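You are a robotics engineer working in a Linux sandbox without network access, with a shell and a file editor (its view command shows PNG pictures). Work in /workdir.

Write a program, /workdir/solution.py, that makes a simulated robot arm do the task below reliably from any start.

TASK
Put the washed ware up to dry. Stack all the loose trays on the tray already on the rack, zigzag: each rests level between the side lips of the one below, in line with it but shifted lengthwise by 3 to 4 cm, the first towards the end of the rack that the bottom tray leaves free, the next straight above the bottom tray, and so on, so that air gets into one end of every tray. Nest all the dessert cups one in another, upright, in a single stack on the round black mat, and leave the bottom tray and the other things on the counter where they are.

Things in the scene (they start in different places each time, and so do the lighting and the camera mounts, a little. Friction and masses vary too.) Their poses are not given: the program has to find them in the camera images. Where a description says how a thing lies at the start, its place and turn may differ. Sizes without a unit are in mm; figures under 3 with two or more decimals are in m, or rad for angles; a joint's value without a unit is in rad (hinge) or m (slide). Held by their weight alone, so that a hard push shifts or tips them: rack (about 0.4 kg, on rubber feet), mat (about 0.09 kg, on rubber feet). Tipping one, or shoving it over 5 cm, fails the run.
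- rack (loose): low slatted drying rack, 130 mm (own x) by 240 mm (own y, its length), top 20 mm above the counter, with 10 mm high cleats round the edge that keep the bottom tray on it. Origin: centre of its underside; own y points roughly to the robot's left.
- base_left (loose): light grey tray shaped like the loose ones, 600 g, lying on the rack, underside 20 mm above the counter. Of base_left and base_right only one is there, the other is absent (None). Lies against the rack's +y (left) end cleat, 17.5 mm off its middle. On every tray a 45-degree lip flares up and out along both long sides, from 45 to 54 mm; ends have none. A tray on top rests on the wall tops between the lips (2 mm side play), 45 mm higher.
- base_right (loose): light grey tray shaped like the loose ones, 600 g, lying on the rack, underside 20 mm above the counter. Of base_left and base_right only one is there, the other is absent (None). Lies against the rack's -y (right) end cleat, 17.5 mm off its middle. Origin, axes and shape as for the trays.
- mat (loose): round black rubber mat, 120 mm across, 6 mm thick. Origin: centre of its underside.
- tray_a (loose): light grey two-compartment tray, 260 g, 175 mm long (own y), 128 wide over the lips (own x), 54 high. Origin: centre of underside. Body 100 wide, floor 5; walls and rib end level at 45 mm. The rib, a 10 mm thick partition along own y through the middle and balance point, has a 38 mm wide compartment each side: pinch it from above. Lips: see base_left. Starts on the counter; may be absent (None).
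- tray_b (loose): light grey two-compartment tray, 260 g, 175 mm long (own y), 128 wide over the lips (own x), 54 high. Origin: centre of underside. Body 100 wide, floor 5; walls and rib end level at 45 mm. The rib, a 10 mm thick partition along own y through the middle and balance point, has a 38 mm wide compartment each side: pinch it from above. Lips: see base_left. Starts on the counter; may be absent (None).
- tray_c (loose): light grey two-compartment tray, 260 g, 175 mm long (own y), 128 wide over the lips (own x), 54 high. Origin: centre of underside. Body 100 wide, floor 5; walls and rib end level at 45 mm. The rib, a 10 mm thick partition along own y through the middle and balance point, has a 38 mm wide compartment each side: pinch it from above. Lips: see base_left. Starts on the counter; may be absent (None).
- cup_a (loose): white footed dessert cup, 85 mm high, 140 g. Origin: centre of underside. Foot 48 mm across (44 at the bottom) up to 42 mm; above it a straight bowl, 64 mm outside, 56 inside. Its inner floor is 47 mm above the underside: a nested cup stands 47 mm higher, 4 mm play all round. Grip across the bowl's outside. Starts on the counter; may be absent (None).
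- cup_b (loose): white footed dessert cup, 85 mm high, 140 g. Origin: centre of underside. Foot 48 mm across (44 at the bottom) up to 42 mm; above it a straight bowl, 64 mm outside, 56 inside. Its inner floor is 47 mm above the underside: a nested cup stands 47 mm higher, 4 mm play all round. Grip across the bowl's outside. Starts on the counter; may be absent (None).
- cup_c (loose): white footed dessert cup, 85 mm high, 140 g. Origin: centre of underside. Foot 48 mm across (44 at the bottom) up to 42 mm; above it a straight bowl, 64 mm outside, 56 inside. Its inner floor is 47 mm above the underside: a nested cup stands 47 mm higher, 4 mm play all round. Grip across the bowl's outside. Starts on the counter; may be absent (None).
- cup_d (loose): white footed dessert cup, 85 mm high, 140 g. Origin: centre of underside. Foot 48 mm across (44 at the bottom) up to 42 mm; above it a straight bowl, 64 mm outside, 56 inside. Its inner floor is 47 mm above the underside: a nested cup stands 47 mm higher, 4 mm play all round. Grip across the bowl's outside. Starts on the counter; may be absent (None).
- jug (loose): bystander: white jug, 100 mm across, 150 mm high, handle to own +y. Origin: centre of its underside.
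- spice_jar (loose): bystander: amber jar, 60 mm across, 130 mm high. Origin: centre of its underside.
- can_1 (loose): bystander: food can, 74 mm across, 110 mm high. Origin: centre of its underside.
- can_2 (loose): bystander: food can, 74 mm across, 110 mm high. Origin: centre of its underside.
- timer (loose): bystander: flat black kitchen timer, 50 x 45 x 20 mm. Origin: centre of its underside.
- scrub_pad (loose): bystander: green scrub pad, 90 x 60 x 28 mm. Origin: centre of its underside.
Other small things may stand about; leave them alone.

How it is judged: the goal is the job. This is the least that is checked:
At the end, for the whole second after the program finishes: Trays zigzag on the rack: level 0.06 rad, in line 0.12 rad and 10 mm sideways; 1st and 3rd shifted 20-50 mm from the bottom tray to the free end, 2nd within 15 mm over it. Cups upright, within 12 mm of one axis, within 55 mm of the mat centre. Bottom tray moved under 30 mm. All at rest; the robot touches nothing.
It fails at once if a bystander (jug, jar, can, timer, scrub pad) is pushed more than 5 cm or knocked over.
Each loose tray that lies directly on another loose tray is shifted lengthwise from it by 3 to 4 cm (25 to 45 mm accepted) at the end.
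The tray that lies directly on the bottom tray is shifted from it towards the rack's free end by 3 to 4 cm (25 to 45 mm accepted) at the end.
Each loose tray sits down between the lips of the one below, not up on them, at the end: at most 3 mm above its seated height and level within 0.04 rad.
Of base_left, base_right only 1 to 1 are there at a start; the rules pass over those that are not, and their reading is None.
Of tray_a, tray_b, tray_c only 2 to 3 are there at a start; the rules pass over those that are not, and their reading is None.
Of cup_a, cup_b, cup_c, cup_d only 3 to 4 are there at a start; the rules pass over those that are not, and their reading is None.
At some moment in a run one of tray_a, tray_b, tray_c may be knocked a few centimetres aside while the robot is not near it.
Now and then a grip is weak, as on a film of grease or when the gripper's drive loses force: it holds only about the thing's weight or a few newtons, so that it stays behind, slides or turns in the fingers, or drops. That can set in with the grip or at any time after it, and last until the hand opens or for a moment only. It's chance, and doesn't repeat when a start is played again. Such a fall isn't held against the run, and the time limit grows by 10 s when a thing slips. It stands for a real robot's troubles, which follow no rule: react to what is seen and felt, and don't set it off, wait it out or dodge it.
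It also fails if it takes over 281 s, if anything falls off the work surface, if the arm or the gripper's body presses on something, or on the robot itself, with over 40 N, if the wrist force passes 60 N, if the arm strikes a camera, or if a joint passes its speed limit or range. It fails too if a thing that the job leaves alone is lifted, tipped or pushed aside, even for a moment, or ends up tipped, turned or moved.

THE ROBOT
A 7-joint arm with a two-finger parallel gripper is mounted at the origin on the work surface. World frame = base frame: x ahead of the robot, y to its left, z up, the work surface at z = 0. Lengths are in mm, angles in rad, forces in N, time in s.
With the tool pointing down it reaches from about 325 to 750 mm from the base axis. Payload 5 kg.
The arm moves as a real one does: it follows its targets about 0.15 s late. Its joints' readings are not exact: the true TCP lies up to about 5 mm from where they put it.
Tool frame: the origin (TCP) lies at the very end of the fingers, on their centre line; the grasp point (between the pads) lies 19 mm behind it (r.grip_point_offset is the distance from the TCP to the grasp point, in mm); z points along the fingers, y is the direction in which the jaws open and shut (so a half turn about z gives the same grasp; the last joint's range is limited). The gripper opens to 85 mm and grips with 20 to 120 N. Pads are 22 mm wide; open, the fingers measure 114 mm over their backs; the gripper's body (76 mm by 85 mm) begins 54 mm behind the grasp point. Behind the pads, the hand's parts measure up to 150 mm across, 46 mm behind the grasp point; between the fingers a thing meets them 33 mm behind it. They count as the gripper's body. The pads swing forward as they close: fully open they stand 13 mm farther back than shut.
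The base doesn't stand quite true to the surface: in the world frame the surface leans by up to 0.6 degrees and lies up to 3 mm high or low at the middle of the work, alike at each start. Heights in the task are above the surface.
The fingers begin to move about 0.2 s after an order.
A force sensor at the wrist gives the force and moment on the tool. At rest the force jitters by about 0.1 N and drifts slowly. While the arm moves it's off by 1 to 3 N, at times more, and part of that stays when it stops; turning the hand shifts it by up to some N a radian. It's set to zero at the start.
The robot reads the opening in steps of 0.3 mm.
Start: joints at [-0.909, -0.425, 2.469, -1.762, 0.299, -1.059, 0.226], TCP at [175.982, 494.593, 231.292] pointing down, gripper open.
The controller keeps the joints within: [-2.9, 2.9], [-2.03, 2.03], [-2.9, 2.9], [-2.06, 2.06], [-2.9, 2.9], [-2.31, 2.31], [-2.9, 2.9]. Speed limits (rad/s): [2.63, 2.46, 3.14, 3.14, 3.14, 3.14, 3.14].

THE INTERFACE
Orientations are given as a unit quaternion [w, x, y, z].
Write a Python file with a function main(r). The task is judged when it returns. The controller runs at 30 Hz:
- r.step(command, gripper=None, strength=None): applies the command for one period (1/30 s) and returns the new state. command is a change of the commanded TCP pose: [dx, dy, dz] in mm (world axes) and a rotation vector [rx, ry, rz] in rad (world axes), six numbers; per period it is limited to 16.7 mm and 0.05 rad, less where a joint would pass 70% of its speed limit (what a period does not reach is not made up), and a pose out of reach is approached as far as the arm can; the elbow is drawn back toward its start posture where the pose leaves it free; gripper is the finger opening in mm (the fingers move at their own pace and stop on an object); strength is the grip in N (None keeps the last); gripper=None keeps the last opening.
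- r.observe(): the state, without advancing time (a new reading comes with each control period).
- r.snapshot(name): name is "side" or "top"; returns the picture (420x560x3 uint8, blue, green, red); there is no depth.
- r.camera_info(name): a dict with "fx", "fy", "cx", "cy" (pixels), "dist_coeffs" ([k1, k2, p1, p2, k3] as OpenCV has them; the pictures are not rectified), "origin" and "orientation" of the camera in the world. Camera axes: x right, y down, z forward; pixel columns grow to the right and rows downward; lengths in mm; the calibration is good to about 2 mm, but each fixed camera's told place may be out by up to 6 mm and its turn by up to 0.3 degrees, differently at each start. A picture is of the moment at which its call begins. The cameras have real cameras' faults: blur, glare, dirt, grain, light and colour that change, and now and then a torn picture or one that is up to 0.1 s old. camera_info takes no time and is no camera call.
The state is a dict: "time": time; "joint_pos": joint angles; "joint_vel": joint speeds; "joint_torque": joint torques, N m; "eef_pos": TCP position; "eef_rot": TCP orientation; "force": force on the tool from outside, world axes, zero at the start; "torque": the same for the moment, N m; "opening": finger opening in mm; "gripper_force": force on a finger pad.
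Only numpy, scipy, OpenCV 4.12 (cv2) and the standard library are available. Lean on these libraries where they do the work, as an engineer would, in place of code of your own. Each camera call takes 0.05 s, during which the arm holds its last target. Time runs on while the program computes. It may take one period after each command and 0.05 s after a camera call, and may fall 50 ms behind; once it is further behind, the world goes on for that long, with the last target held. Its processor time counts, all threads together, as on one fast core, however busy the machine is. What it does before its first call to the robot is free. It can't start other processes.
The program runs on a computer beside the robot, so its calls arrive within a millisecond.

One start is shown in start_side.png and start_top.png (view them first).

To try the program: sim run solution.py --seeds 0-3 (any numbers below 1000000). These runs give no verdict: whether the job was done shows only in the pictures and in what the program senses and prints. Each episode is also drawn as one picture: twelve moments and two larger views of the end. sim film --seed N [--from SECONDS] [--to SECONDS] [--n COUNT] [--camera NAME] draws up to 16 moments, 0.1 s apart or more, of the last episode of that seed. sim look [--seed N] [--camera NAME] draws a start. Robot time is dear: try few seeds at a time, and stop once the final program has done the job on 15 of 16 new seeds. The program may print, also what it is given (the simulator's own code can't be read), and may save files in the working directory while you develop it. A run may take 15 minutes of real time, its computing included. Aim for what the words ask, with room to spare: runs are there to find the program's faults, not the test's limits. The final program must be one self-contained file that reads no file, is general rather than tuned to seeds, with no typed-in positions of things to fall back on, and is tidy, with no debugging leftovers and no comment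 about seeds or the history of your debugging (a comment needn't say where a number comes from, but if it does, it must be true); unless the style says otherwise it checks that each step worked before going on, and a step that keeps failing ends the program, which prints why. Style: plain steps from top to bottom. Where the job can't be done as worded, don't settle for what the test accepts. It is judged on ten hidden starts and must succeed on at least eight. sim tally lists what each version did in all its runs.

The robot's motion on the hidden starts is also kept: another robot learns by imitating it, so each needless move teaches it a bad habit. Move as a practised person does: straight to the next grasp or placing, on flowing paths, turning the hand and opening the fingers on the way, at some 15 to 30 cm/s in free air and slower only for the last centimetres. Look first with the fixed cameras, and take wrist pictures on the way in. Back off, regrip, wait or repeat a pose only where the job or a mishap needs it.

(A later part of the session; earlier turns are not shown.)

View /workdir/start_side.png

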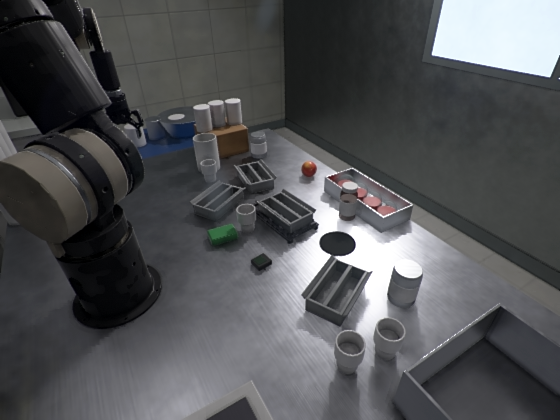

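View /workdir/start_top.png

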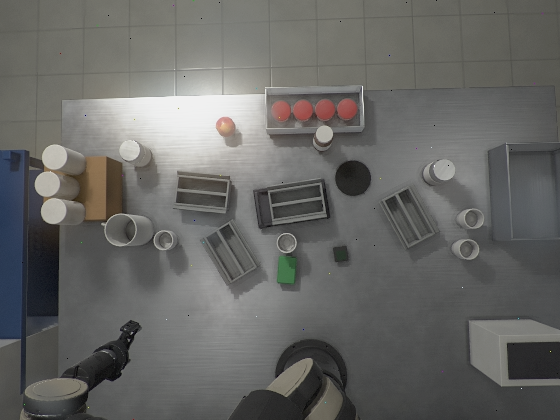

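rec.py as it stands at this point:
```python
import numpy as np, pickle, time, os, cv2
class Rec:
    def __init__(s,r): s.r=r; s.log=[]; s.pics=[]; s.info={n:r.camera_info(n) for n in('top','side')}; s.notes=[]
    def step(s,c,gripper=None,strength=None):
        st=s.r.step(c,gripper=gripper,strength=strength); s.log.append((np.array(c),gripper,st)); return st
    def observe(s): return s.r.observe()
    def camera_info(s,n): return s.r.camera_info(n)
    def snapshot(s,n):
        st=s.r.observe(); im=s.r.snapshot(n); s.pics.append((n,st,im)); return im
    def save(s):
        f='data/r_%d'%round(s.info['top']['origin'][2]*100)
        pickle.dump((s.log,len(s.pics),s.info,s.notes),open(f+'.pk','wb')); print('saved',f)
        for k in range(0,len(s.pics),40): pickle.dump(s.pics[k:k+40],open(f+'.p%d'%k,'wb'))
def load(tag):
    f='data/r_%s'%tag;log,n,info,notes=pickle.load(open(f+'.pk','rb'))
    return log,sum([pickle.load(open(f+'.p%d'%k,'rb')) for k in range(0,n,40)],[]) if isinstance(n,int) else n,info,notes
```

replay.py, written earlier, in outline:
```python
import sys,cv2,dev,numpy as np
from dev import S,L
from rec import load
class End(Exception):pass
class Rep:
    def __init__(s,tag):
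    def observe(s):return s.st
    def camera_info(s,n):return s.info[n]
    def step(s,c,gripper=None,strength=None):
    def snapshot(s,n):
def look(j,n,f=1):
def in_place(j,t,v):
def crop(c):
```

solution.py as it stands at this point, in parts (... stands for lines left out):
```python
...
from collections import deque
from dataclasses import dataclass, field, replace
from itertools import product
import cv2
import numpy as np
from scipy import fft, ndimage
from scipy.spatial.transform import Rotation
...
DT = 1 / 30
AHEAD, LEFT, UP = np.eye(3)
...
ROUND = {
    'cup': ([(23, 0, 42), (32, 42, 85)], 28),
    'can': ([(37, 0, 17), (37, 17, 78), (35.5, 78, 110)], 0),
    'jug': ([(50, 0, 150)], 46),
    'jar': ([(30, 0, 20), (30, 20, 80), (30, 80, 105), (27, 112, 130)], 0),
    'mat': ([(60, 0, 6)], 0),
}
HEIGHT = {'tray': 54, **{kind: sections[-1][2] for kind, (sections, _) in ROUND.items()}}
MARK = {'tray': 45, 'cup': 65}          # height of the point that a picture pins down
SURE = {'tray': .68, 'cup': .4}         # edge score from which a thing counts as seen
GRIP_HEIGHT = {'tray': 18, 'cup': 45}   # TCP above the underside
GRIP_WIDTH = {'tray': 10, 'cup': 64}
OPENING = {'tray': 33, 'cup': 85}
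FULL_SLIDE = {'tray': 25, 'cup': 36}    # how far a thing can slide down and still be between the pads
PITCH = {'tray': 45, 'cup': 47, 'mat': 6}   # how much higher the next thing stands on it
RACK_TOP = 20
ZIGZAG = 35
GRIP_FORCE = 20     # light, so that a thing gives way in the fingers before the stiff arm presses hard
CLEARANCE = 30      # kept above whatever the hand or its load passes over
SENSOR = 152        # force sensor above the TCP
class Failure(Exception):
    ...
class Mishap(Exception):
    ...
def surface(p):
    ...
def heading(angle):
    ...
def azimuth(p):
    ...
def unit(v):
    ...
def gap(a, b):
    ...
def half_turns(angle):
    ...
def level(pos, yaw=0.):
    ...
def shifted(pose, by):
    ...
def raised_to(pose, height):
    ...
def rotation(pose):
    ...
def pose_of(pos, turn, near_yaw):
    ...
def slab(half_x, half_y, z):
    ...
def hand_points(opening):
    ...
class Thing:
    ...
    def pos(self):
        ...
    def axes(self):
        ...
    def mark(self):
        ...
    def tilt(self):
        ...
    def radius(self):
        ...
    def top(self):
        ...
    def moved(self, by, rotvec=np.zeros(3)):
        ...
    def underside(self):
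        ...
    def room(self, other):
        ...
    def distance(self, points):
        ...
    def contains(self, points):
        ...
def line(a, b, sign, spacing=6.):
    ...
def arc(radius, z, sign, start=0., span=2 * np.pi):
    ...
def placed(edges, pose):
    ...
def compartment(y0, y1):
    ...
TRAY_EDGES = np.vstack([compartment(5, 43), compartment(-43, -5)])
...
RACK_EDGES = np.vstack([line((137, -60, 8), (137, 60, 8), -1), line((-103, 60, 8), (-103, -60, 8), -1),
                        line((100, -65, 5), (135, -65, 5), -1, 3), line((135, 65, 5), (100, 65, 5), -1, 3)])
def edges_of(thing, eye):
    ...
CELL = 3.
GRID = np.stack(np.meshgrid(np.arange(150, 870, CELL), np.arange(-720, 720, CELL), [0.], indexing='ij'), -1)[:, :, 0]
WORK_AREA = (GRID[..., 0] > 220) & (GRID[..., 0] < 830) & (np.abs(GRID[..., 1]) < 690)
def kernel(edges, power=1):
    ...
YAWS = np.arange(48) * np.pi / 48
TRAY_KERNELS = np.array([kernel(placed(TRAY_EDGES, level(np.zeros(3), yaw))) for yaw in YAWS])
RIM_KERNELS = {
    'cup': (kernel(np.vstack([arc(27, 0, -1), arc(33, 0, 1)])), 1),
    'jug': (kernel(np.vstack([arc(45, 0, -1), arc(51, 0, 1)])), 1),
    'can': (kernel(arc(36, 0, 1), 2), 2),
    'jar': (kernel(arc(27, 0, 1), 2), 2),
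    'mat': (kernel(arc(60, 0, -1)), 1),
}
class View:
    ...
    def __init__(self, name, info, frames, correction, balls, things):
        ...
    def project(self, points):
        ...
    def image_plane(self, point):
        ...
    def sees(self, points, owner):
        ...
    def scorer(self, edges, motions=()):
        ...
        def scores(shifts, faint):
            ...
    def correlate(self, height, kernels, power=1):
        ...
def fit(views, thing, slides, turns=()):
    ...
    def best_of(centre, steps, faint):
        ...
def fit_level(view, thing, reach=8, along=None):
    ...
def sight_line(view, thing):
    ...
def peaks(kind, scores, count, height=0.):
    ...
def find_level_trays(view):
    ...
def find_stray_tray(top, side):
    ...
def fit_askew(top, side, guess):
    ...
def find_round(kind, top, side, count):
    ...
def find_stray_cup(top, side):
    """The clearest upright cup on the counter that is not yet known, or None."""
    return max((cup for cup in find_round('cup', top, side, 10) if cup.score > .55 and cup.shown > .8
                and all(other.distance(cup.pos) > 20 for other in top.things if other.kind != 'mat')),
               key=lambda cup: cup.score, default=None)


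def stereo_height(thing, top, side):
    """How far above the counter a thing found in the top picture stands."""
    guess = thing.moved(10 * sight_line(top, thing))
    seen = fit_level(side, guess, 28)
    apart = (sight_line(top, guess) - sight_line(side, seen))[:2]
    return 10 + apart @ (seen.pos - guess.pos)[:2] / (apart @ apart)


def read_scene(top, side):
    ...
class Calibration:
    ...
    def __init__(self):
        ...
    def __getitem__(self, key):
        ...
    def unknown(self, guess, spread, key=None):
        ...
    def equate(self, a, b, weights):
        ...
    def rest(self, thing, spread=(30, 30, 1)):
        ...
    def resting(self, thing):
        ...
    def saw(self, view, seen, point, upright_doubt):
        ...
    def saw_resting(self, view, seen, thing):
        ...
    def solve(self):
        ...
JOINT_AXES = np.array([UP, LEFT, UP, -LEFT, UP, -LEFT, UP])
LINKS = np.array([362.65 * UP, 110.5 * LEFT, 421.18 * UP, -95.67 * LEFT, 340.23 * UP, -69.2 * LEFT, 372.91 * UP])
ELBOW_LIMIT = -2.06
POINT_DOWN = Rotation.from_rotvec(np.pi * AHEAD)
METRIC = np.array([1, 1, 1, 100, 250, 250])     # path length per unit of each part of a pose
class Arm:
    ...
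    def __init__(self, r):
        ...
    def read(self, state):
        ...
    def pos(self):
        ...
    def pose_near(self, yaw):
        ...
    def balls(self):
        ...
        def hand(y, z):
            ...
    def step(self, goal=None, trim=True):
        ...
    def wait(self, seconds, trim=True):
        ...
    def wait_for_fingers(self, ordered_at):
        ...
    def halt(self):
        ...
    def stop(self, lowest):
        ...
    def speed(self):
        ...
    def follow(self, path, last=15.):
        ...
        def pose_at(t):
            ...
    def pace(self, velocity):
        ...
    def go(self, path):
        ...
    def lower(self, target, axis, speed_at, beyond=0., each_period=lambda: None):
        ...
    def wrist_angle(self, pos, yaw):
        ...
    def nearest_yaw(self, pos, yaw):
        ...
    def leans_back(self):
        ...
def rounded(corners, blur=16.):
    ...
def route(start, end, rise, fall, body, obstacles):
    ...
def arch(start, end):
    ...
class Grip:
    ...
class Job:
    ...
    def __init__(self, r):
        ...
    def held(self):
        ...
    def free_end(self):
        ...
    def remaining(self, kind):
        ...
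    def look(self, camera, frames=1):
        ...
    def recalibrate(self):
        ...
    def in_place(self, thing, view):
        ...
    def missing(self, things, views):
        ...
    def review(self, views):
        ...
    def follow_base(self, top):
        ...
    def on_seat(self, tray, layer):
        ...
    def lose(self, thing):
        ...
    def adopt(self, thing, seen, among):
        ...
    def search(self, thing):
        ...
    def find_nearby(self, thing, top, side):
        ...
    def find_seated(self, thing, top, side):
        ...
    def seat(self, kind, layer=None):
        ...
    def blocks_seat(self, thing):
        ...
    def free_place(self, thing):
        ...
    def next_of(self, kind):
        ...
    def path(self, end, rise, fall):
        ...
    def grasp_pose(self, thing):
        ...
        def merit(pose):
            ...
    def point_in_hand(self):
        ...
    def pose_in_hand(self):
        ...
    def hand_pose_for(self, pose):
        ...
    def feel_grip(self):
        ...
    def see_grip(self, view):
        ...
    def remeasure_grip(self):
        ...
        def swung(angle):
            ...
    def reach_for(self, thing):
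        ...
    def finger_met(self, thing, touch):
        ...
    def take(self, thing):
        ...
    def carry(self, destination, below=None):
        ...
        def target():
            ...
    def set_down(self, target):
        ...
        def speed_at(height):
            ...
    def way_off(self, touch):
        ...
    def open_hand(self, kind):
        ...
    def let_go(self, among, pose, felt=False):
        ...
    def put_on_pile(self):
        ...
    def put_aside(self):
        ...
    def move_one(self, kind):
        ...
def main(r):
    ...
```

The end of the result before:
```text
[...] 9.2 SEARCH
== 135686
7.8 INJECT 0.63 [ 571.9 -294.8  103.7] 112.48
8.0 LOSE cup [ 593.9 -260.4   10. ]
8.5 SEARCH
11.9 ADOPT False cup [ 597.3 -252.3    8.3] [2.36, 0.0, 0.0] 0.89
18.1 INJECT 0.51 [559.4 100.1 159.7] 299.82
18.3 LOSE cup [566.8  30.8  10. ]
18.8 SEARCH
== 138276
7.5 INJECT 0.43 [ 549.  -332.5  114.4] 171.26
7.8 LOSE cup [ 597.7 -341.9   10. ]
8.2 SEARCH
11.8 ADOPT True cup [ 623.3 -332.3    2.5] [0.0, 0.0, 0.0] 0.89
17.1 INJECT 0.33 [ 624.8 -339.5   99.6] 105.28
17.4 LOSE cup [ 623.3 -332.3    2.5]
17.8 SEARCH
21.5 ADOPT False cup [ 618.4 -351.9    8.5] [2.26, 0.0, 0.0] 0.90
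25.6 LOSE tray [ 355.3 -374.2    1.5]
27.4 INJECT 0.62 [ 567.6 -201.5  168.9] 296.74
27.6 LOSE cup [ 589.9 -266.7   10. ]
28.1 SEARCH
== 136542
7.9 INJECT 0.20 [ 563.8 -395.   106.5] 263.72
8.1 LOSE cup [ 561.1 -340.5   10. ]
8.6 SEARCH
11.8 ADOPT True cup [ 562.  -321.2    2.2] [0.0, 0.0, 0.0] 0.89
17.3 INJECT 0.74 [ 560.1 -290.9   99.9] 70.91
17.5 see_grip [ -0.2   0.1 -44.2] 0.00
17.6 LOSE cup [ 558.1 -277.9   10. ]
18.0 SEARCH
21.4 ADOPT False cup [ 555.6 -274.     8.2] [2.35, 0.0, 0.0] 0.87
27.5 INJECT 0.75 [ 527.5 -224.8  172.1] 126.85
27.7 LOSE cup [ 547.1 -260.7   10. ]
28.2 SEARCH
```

```bash
cd /workdir && python3 - <<'E'
from rec import load
import cv2,numpy as np
rows=[]
for tag in '134660 135686 138276 136542'.split():
    log,pics,info,_=load(tag)
    T=[p for p in pics if p[0]=='top'][-7:][0];S=[p for p in pics if p[0]=='side'][-7:][0]
    T=[p for p in pics if p[0]=='top'][-1];S=[p for p in pics if p[0]=='side'][-1]
    rows.append(np.hstack([cv2.resize(T[2][80:320,60:520],None,fx=1.9,fy=1.9),cv2.resize(S[2][120:360,130:470],None,fx=1.9,fy=1.9)]))
cv2.imwrite('pics/a.png',np.vstack(rows))
E
```

View /workdir/pics/a.png

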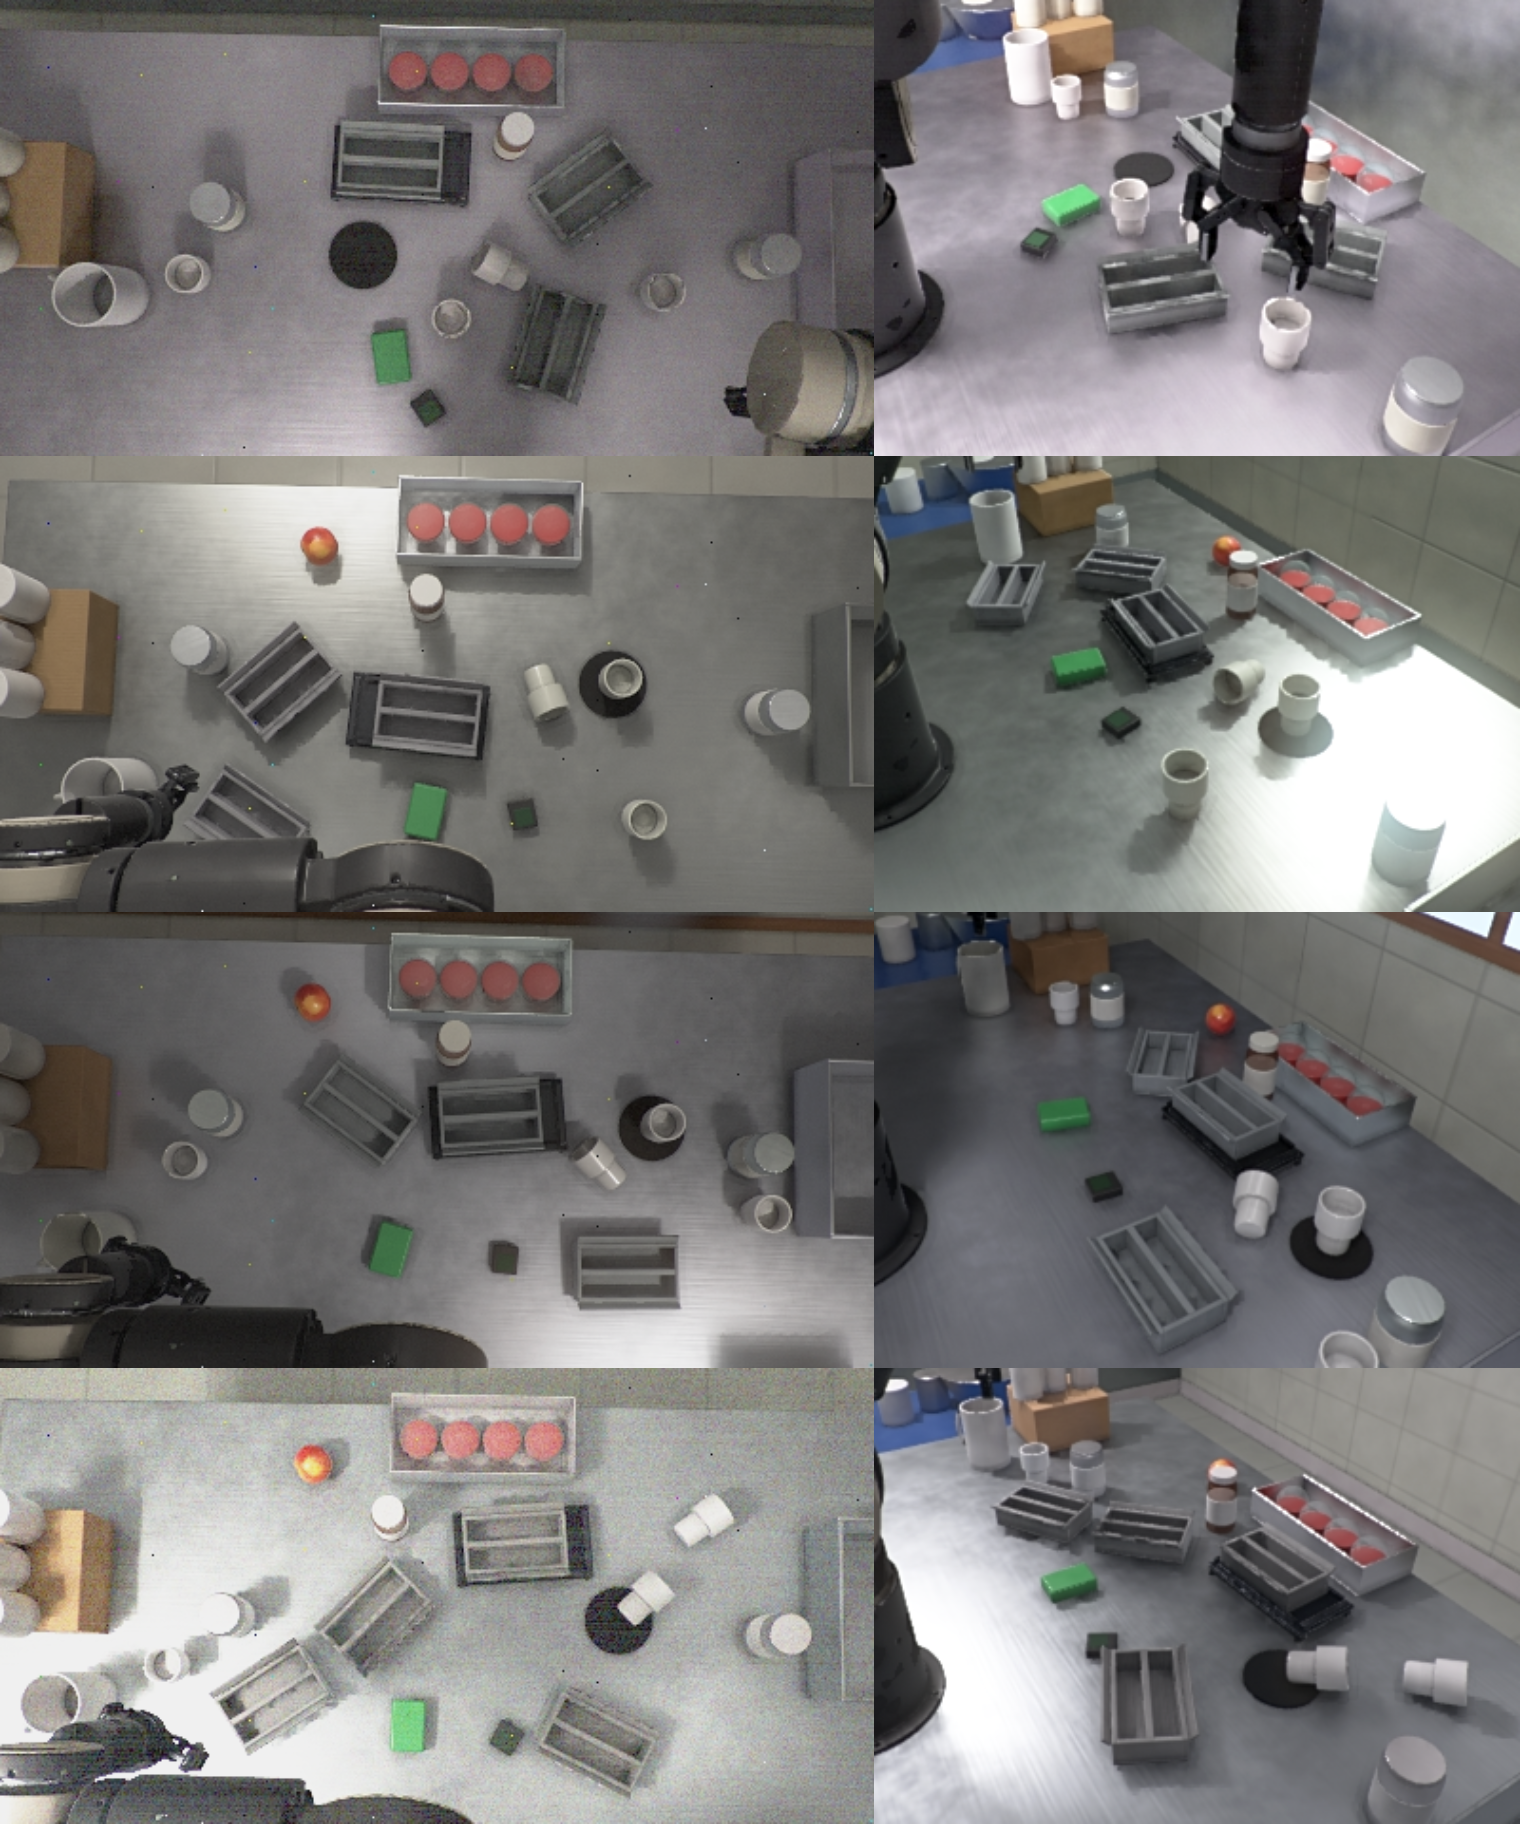

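```bash
cd /workdir && cat > rp3.py <<'E'
from replay import *
import pickle,replay
G=[];fs=S.find_stray_cup
def f(top,side):
    o=fs(top,side);G.append((replay.tag,top,side,o));return o
S.find_stray_cup=f
for tag in sys.argv[1:]:
    replay.tag=tag
    try:S.main(Rep(tag))
    except End:pass
pickle.dump(G,open('data/lying.pk','wb'));print(len(G))
E
OMP_NUM_THREADS=1 python3 rp3.py 134660 135686 138276 136542 | tail -1
python3 - <<'E'
s=open('/workdir/solution.py').read()
a='def stereo_height('
s=s.replace(a,'''def find_lying_cup(top, side):
    """The clearest cup that lies on its side, on the counter or on top of a tray, or None."""
    corners = [(-42, -22, 0), (0, -24, 0), (0, -32, 0), (43, -32, 0), (43, 32, 0), (0, 32, 0), (0, 24, 0), (-42, 22, 0)]
    outline = np.vstack([line(corners[i - 1], corners[i], 1, 4) for i in range(len(corners))])
    kernels = np.array([kernel(placed(outline, level(np.zeros(3), 2 * yaw))) for yaw in YAWS])
    found = []
    for guess in peaks('cup', top.correlate(32, kernels), 12, 32):
        for half_turn, rise in product((0, np.pi), (0, .23)):      # it rests on its bowl, or on bowl and foot
            across = heading(2 * guess.pose[3] + half_turn + np.pi / 2)
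            cup = Thing('cup', np.r_[guess.pos, 0, (np.pi / 2 - rise) * across[:2]])
            cup.pose = shifted(cup.pose, -42 * cup.axes[:, 2])
            cup = fit([top], cup, [(AHEAD, 7), (LEFT, 7)], [(UP, .14)])
            ray, centre = sight_line(top, cup), cup.pos + 42 * cup.axes[:, 2]
            under = [other for other in top.things if other.distance(centre) < 0]
            if cup.shown > .7 and all(other.kind in ('tray', 'mat') for other in under):
                lift = max([other.top - surface(centre) for other in under], default=0) / 2
                beside = fit([side], cup.moved(lift * ray), [(ray, lift + 3), (side.image_plane(centre)[0], 2.3)])
                cup = cup.moved((beside.pos - cup.pos)[2] * ray * (lift > 0))
                found.append(replace(cup, score=(cup.score + beside.score) / 2))
    return sorted(found, key=lambda cup: -cup.score)


'''+a)
open('/workdir/solution.py','w').write(s)
E
cat > t3.py <<'E'
from replay import *
import pickle,time
cs=[]
for tag,top,side,o in pickle.load(open('data/lying.pk','rb')):
    t0=time.time();F=S.find_lying_cup(top,side)
    print(tag,o is not None,'%.2fs'%(time.time()-t0),*['(%s %.2f t%.2f a%.1f)'%((c.pos+42*c.axes[:,2]).round(),c.score,c.tilt,S.azimuth(c.axes[:,2])) for c in F[:5]])
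    if o is None:cs+=[(tag,0,F[0],v,'',F[0]) for v in(top,side)]
sheet(cs)
E
OMP_NUM_THREADS=1 python3 t3.py
```

View /workdir/pics/a.png

```text
11
134660 False 0.33s ([531. -84.  34.] 0.65 t1.34 a1.1) ([530. -88.  34.] 0.44 t1.57 a1.1) ([536. -96.  34.] 0.30 t1.34 a-2.1) ([522. -85.  34.] 0.27 t1.57 a-2.1) ([789. -39.  35.] 0.24 t1.34 a-1.8)
134660 False 0.44s ([532. -84.  34.] 0.32 t1.34 a1.1) ([564. 513.  33.] 0.25 t1.57 a-0.0) ([566. 511.  33.] 0.22 t1.34 a0.0) ([530. -89.  34.] 0.22 t1.57 a1.1) ([786. -39.  35.] 0.18 t1.34 a-1.8)
135686 False 0.30s ([ 578. -132.   34.] 0.54 t1.34 a-2.8) ([667.  -3.  34.] 0.49 t1.57 a-3.0) ([671.   3.  34.] 0.43 t1.34 a-3.0) ([ 582. -130.   34.] 0.40 t1.57 a-2.7) ([ 578. -123.   34.] 0.38 t1.57 a0.4)
135686 False 0.28s ([ 578. -132.   34.] 0.59 t1.34 a-2.8) ([ 582. -129.   34.] 0.43 t1.57 a-2.7) ([ 586. -137.   34.] 0.30 t1.57 a0.4) ([644. 102.  34.] 0.28 t1.57 a-0.0) ([ 464. -632.   34.] 0.25 t1.34 a3.1)
138276 True 0.22s ([ 394. -239.   33.] 0.20 t1.57 a-0.1) ([ 401. -241.   33.] 0.20 t1.34 a-0.1) ([759.  80.  34.] 0.15 t1.57 a-1.7)
138276 False 0.25s ([ 383. -321.   33.] 0.37 t1.57 a0.0) ([ 378. -247.   33.] 0.33 t1.34 a-3.1) ([ 387. -249.   33.] 0.32 t1.34 a0.0) ([ 381. -249.   33.] 0.26 t1.57 a-0.0) ([ 382. -247.   33.] 0.25 t1.57 a-3.1)
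138276 False 0.25s ([ 547. -256.   34.] 0.67 t1.34 a0.8) ([ 543. -260.   34.] 0.46 t1.57 a0.8) ([ 545. -262.   34.] 0.32 t1.57 a-2.4) ([ 373. -339.   33.] 0.28 t1.57 a-3.1) ([ 545. -265.   34.] 0.24 t1.34 a-2.5)
138276 False 0.37s ([ 547. -256.   34.] 0.57 t1.34 a0.8) ([ 543. -260.   34.] 0.54 t1.57 a0.8) ([ 379. -247.   33.] 0.40 t1.34 a-3.1) ([ 383. -332.   33.] 0.27 t1.57 a0.1) ([ 378. -340.   33.] 0.26 t1.34 a3.0)
136542 True 0.26s
136542 False 0.27s ([ 594. -312.   40.] 0.59 t1.34 a-0.8) ([ 732. -416.   35.] 0.55 t1.34 a-0.9) ([ 728. -411.   35.] 0.49 t1.57 a-0.9) ([ 591. -308.   40.] 0.45 t1.57 a-0.8) ([ 719. -413.   35.] 0.29 t1.57 a2.1)
136542 False 0.33s ([ 594. -313.   40.] 0.53 t1.34 a-0.8) ([ 731. -415.   35.] 0.52 t1.34 a-0.9) ([ 591. -309.   39.] 0.44 t1.57 a-0.8) ([ 727. -410.   35.] 0.43 t1.57 a-0.9) ([ 723. -407.   35.] 0.32 t1.57 a2.2)
```

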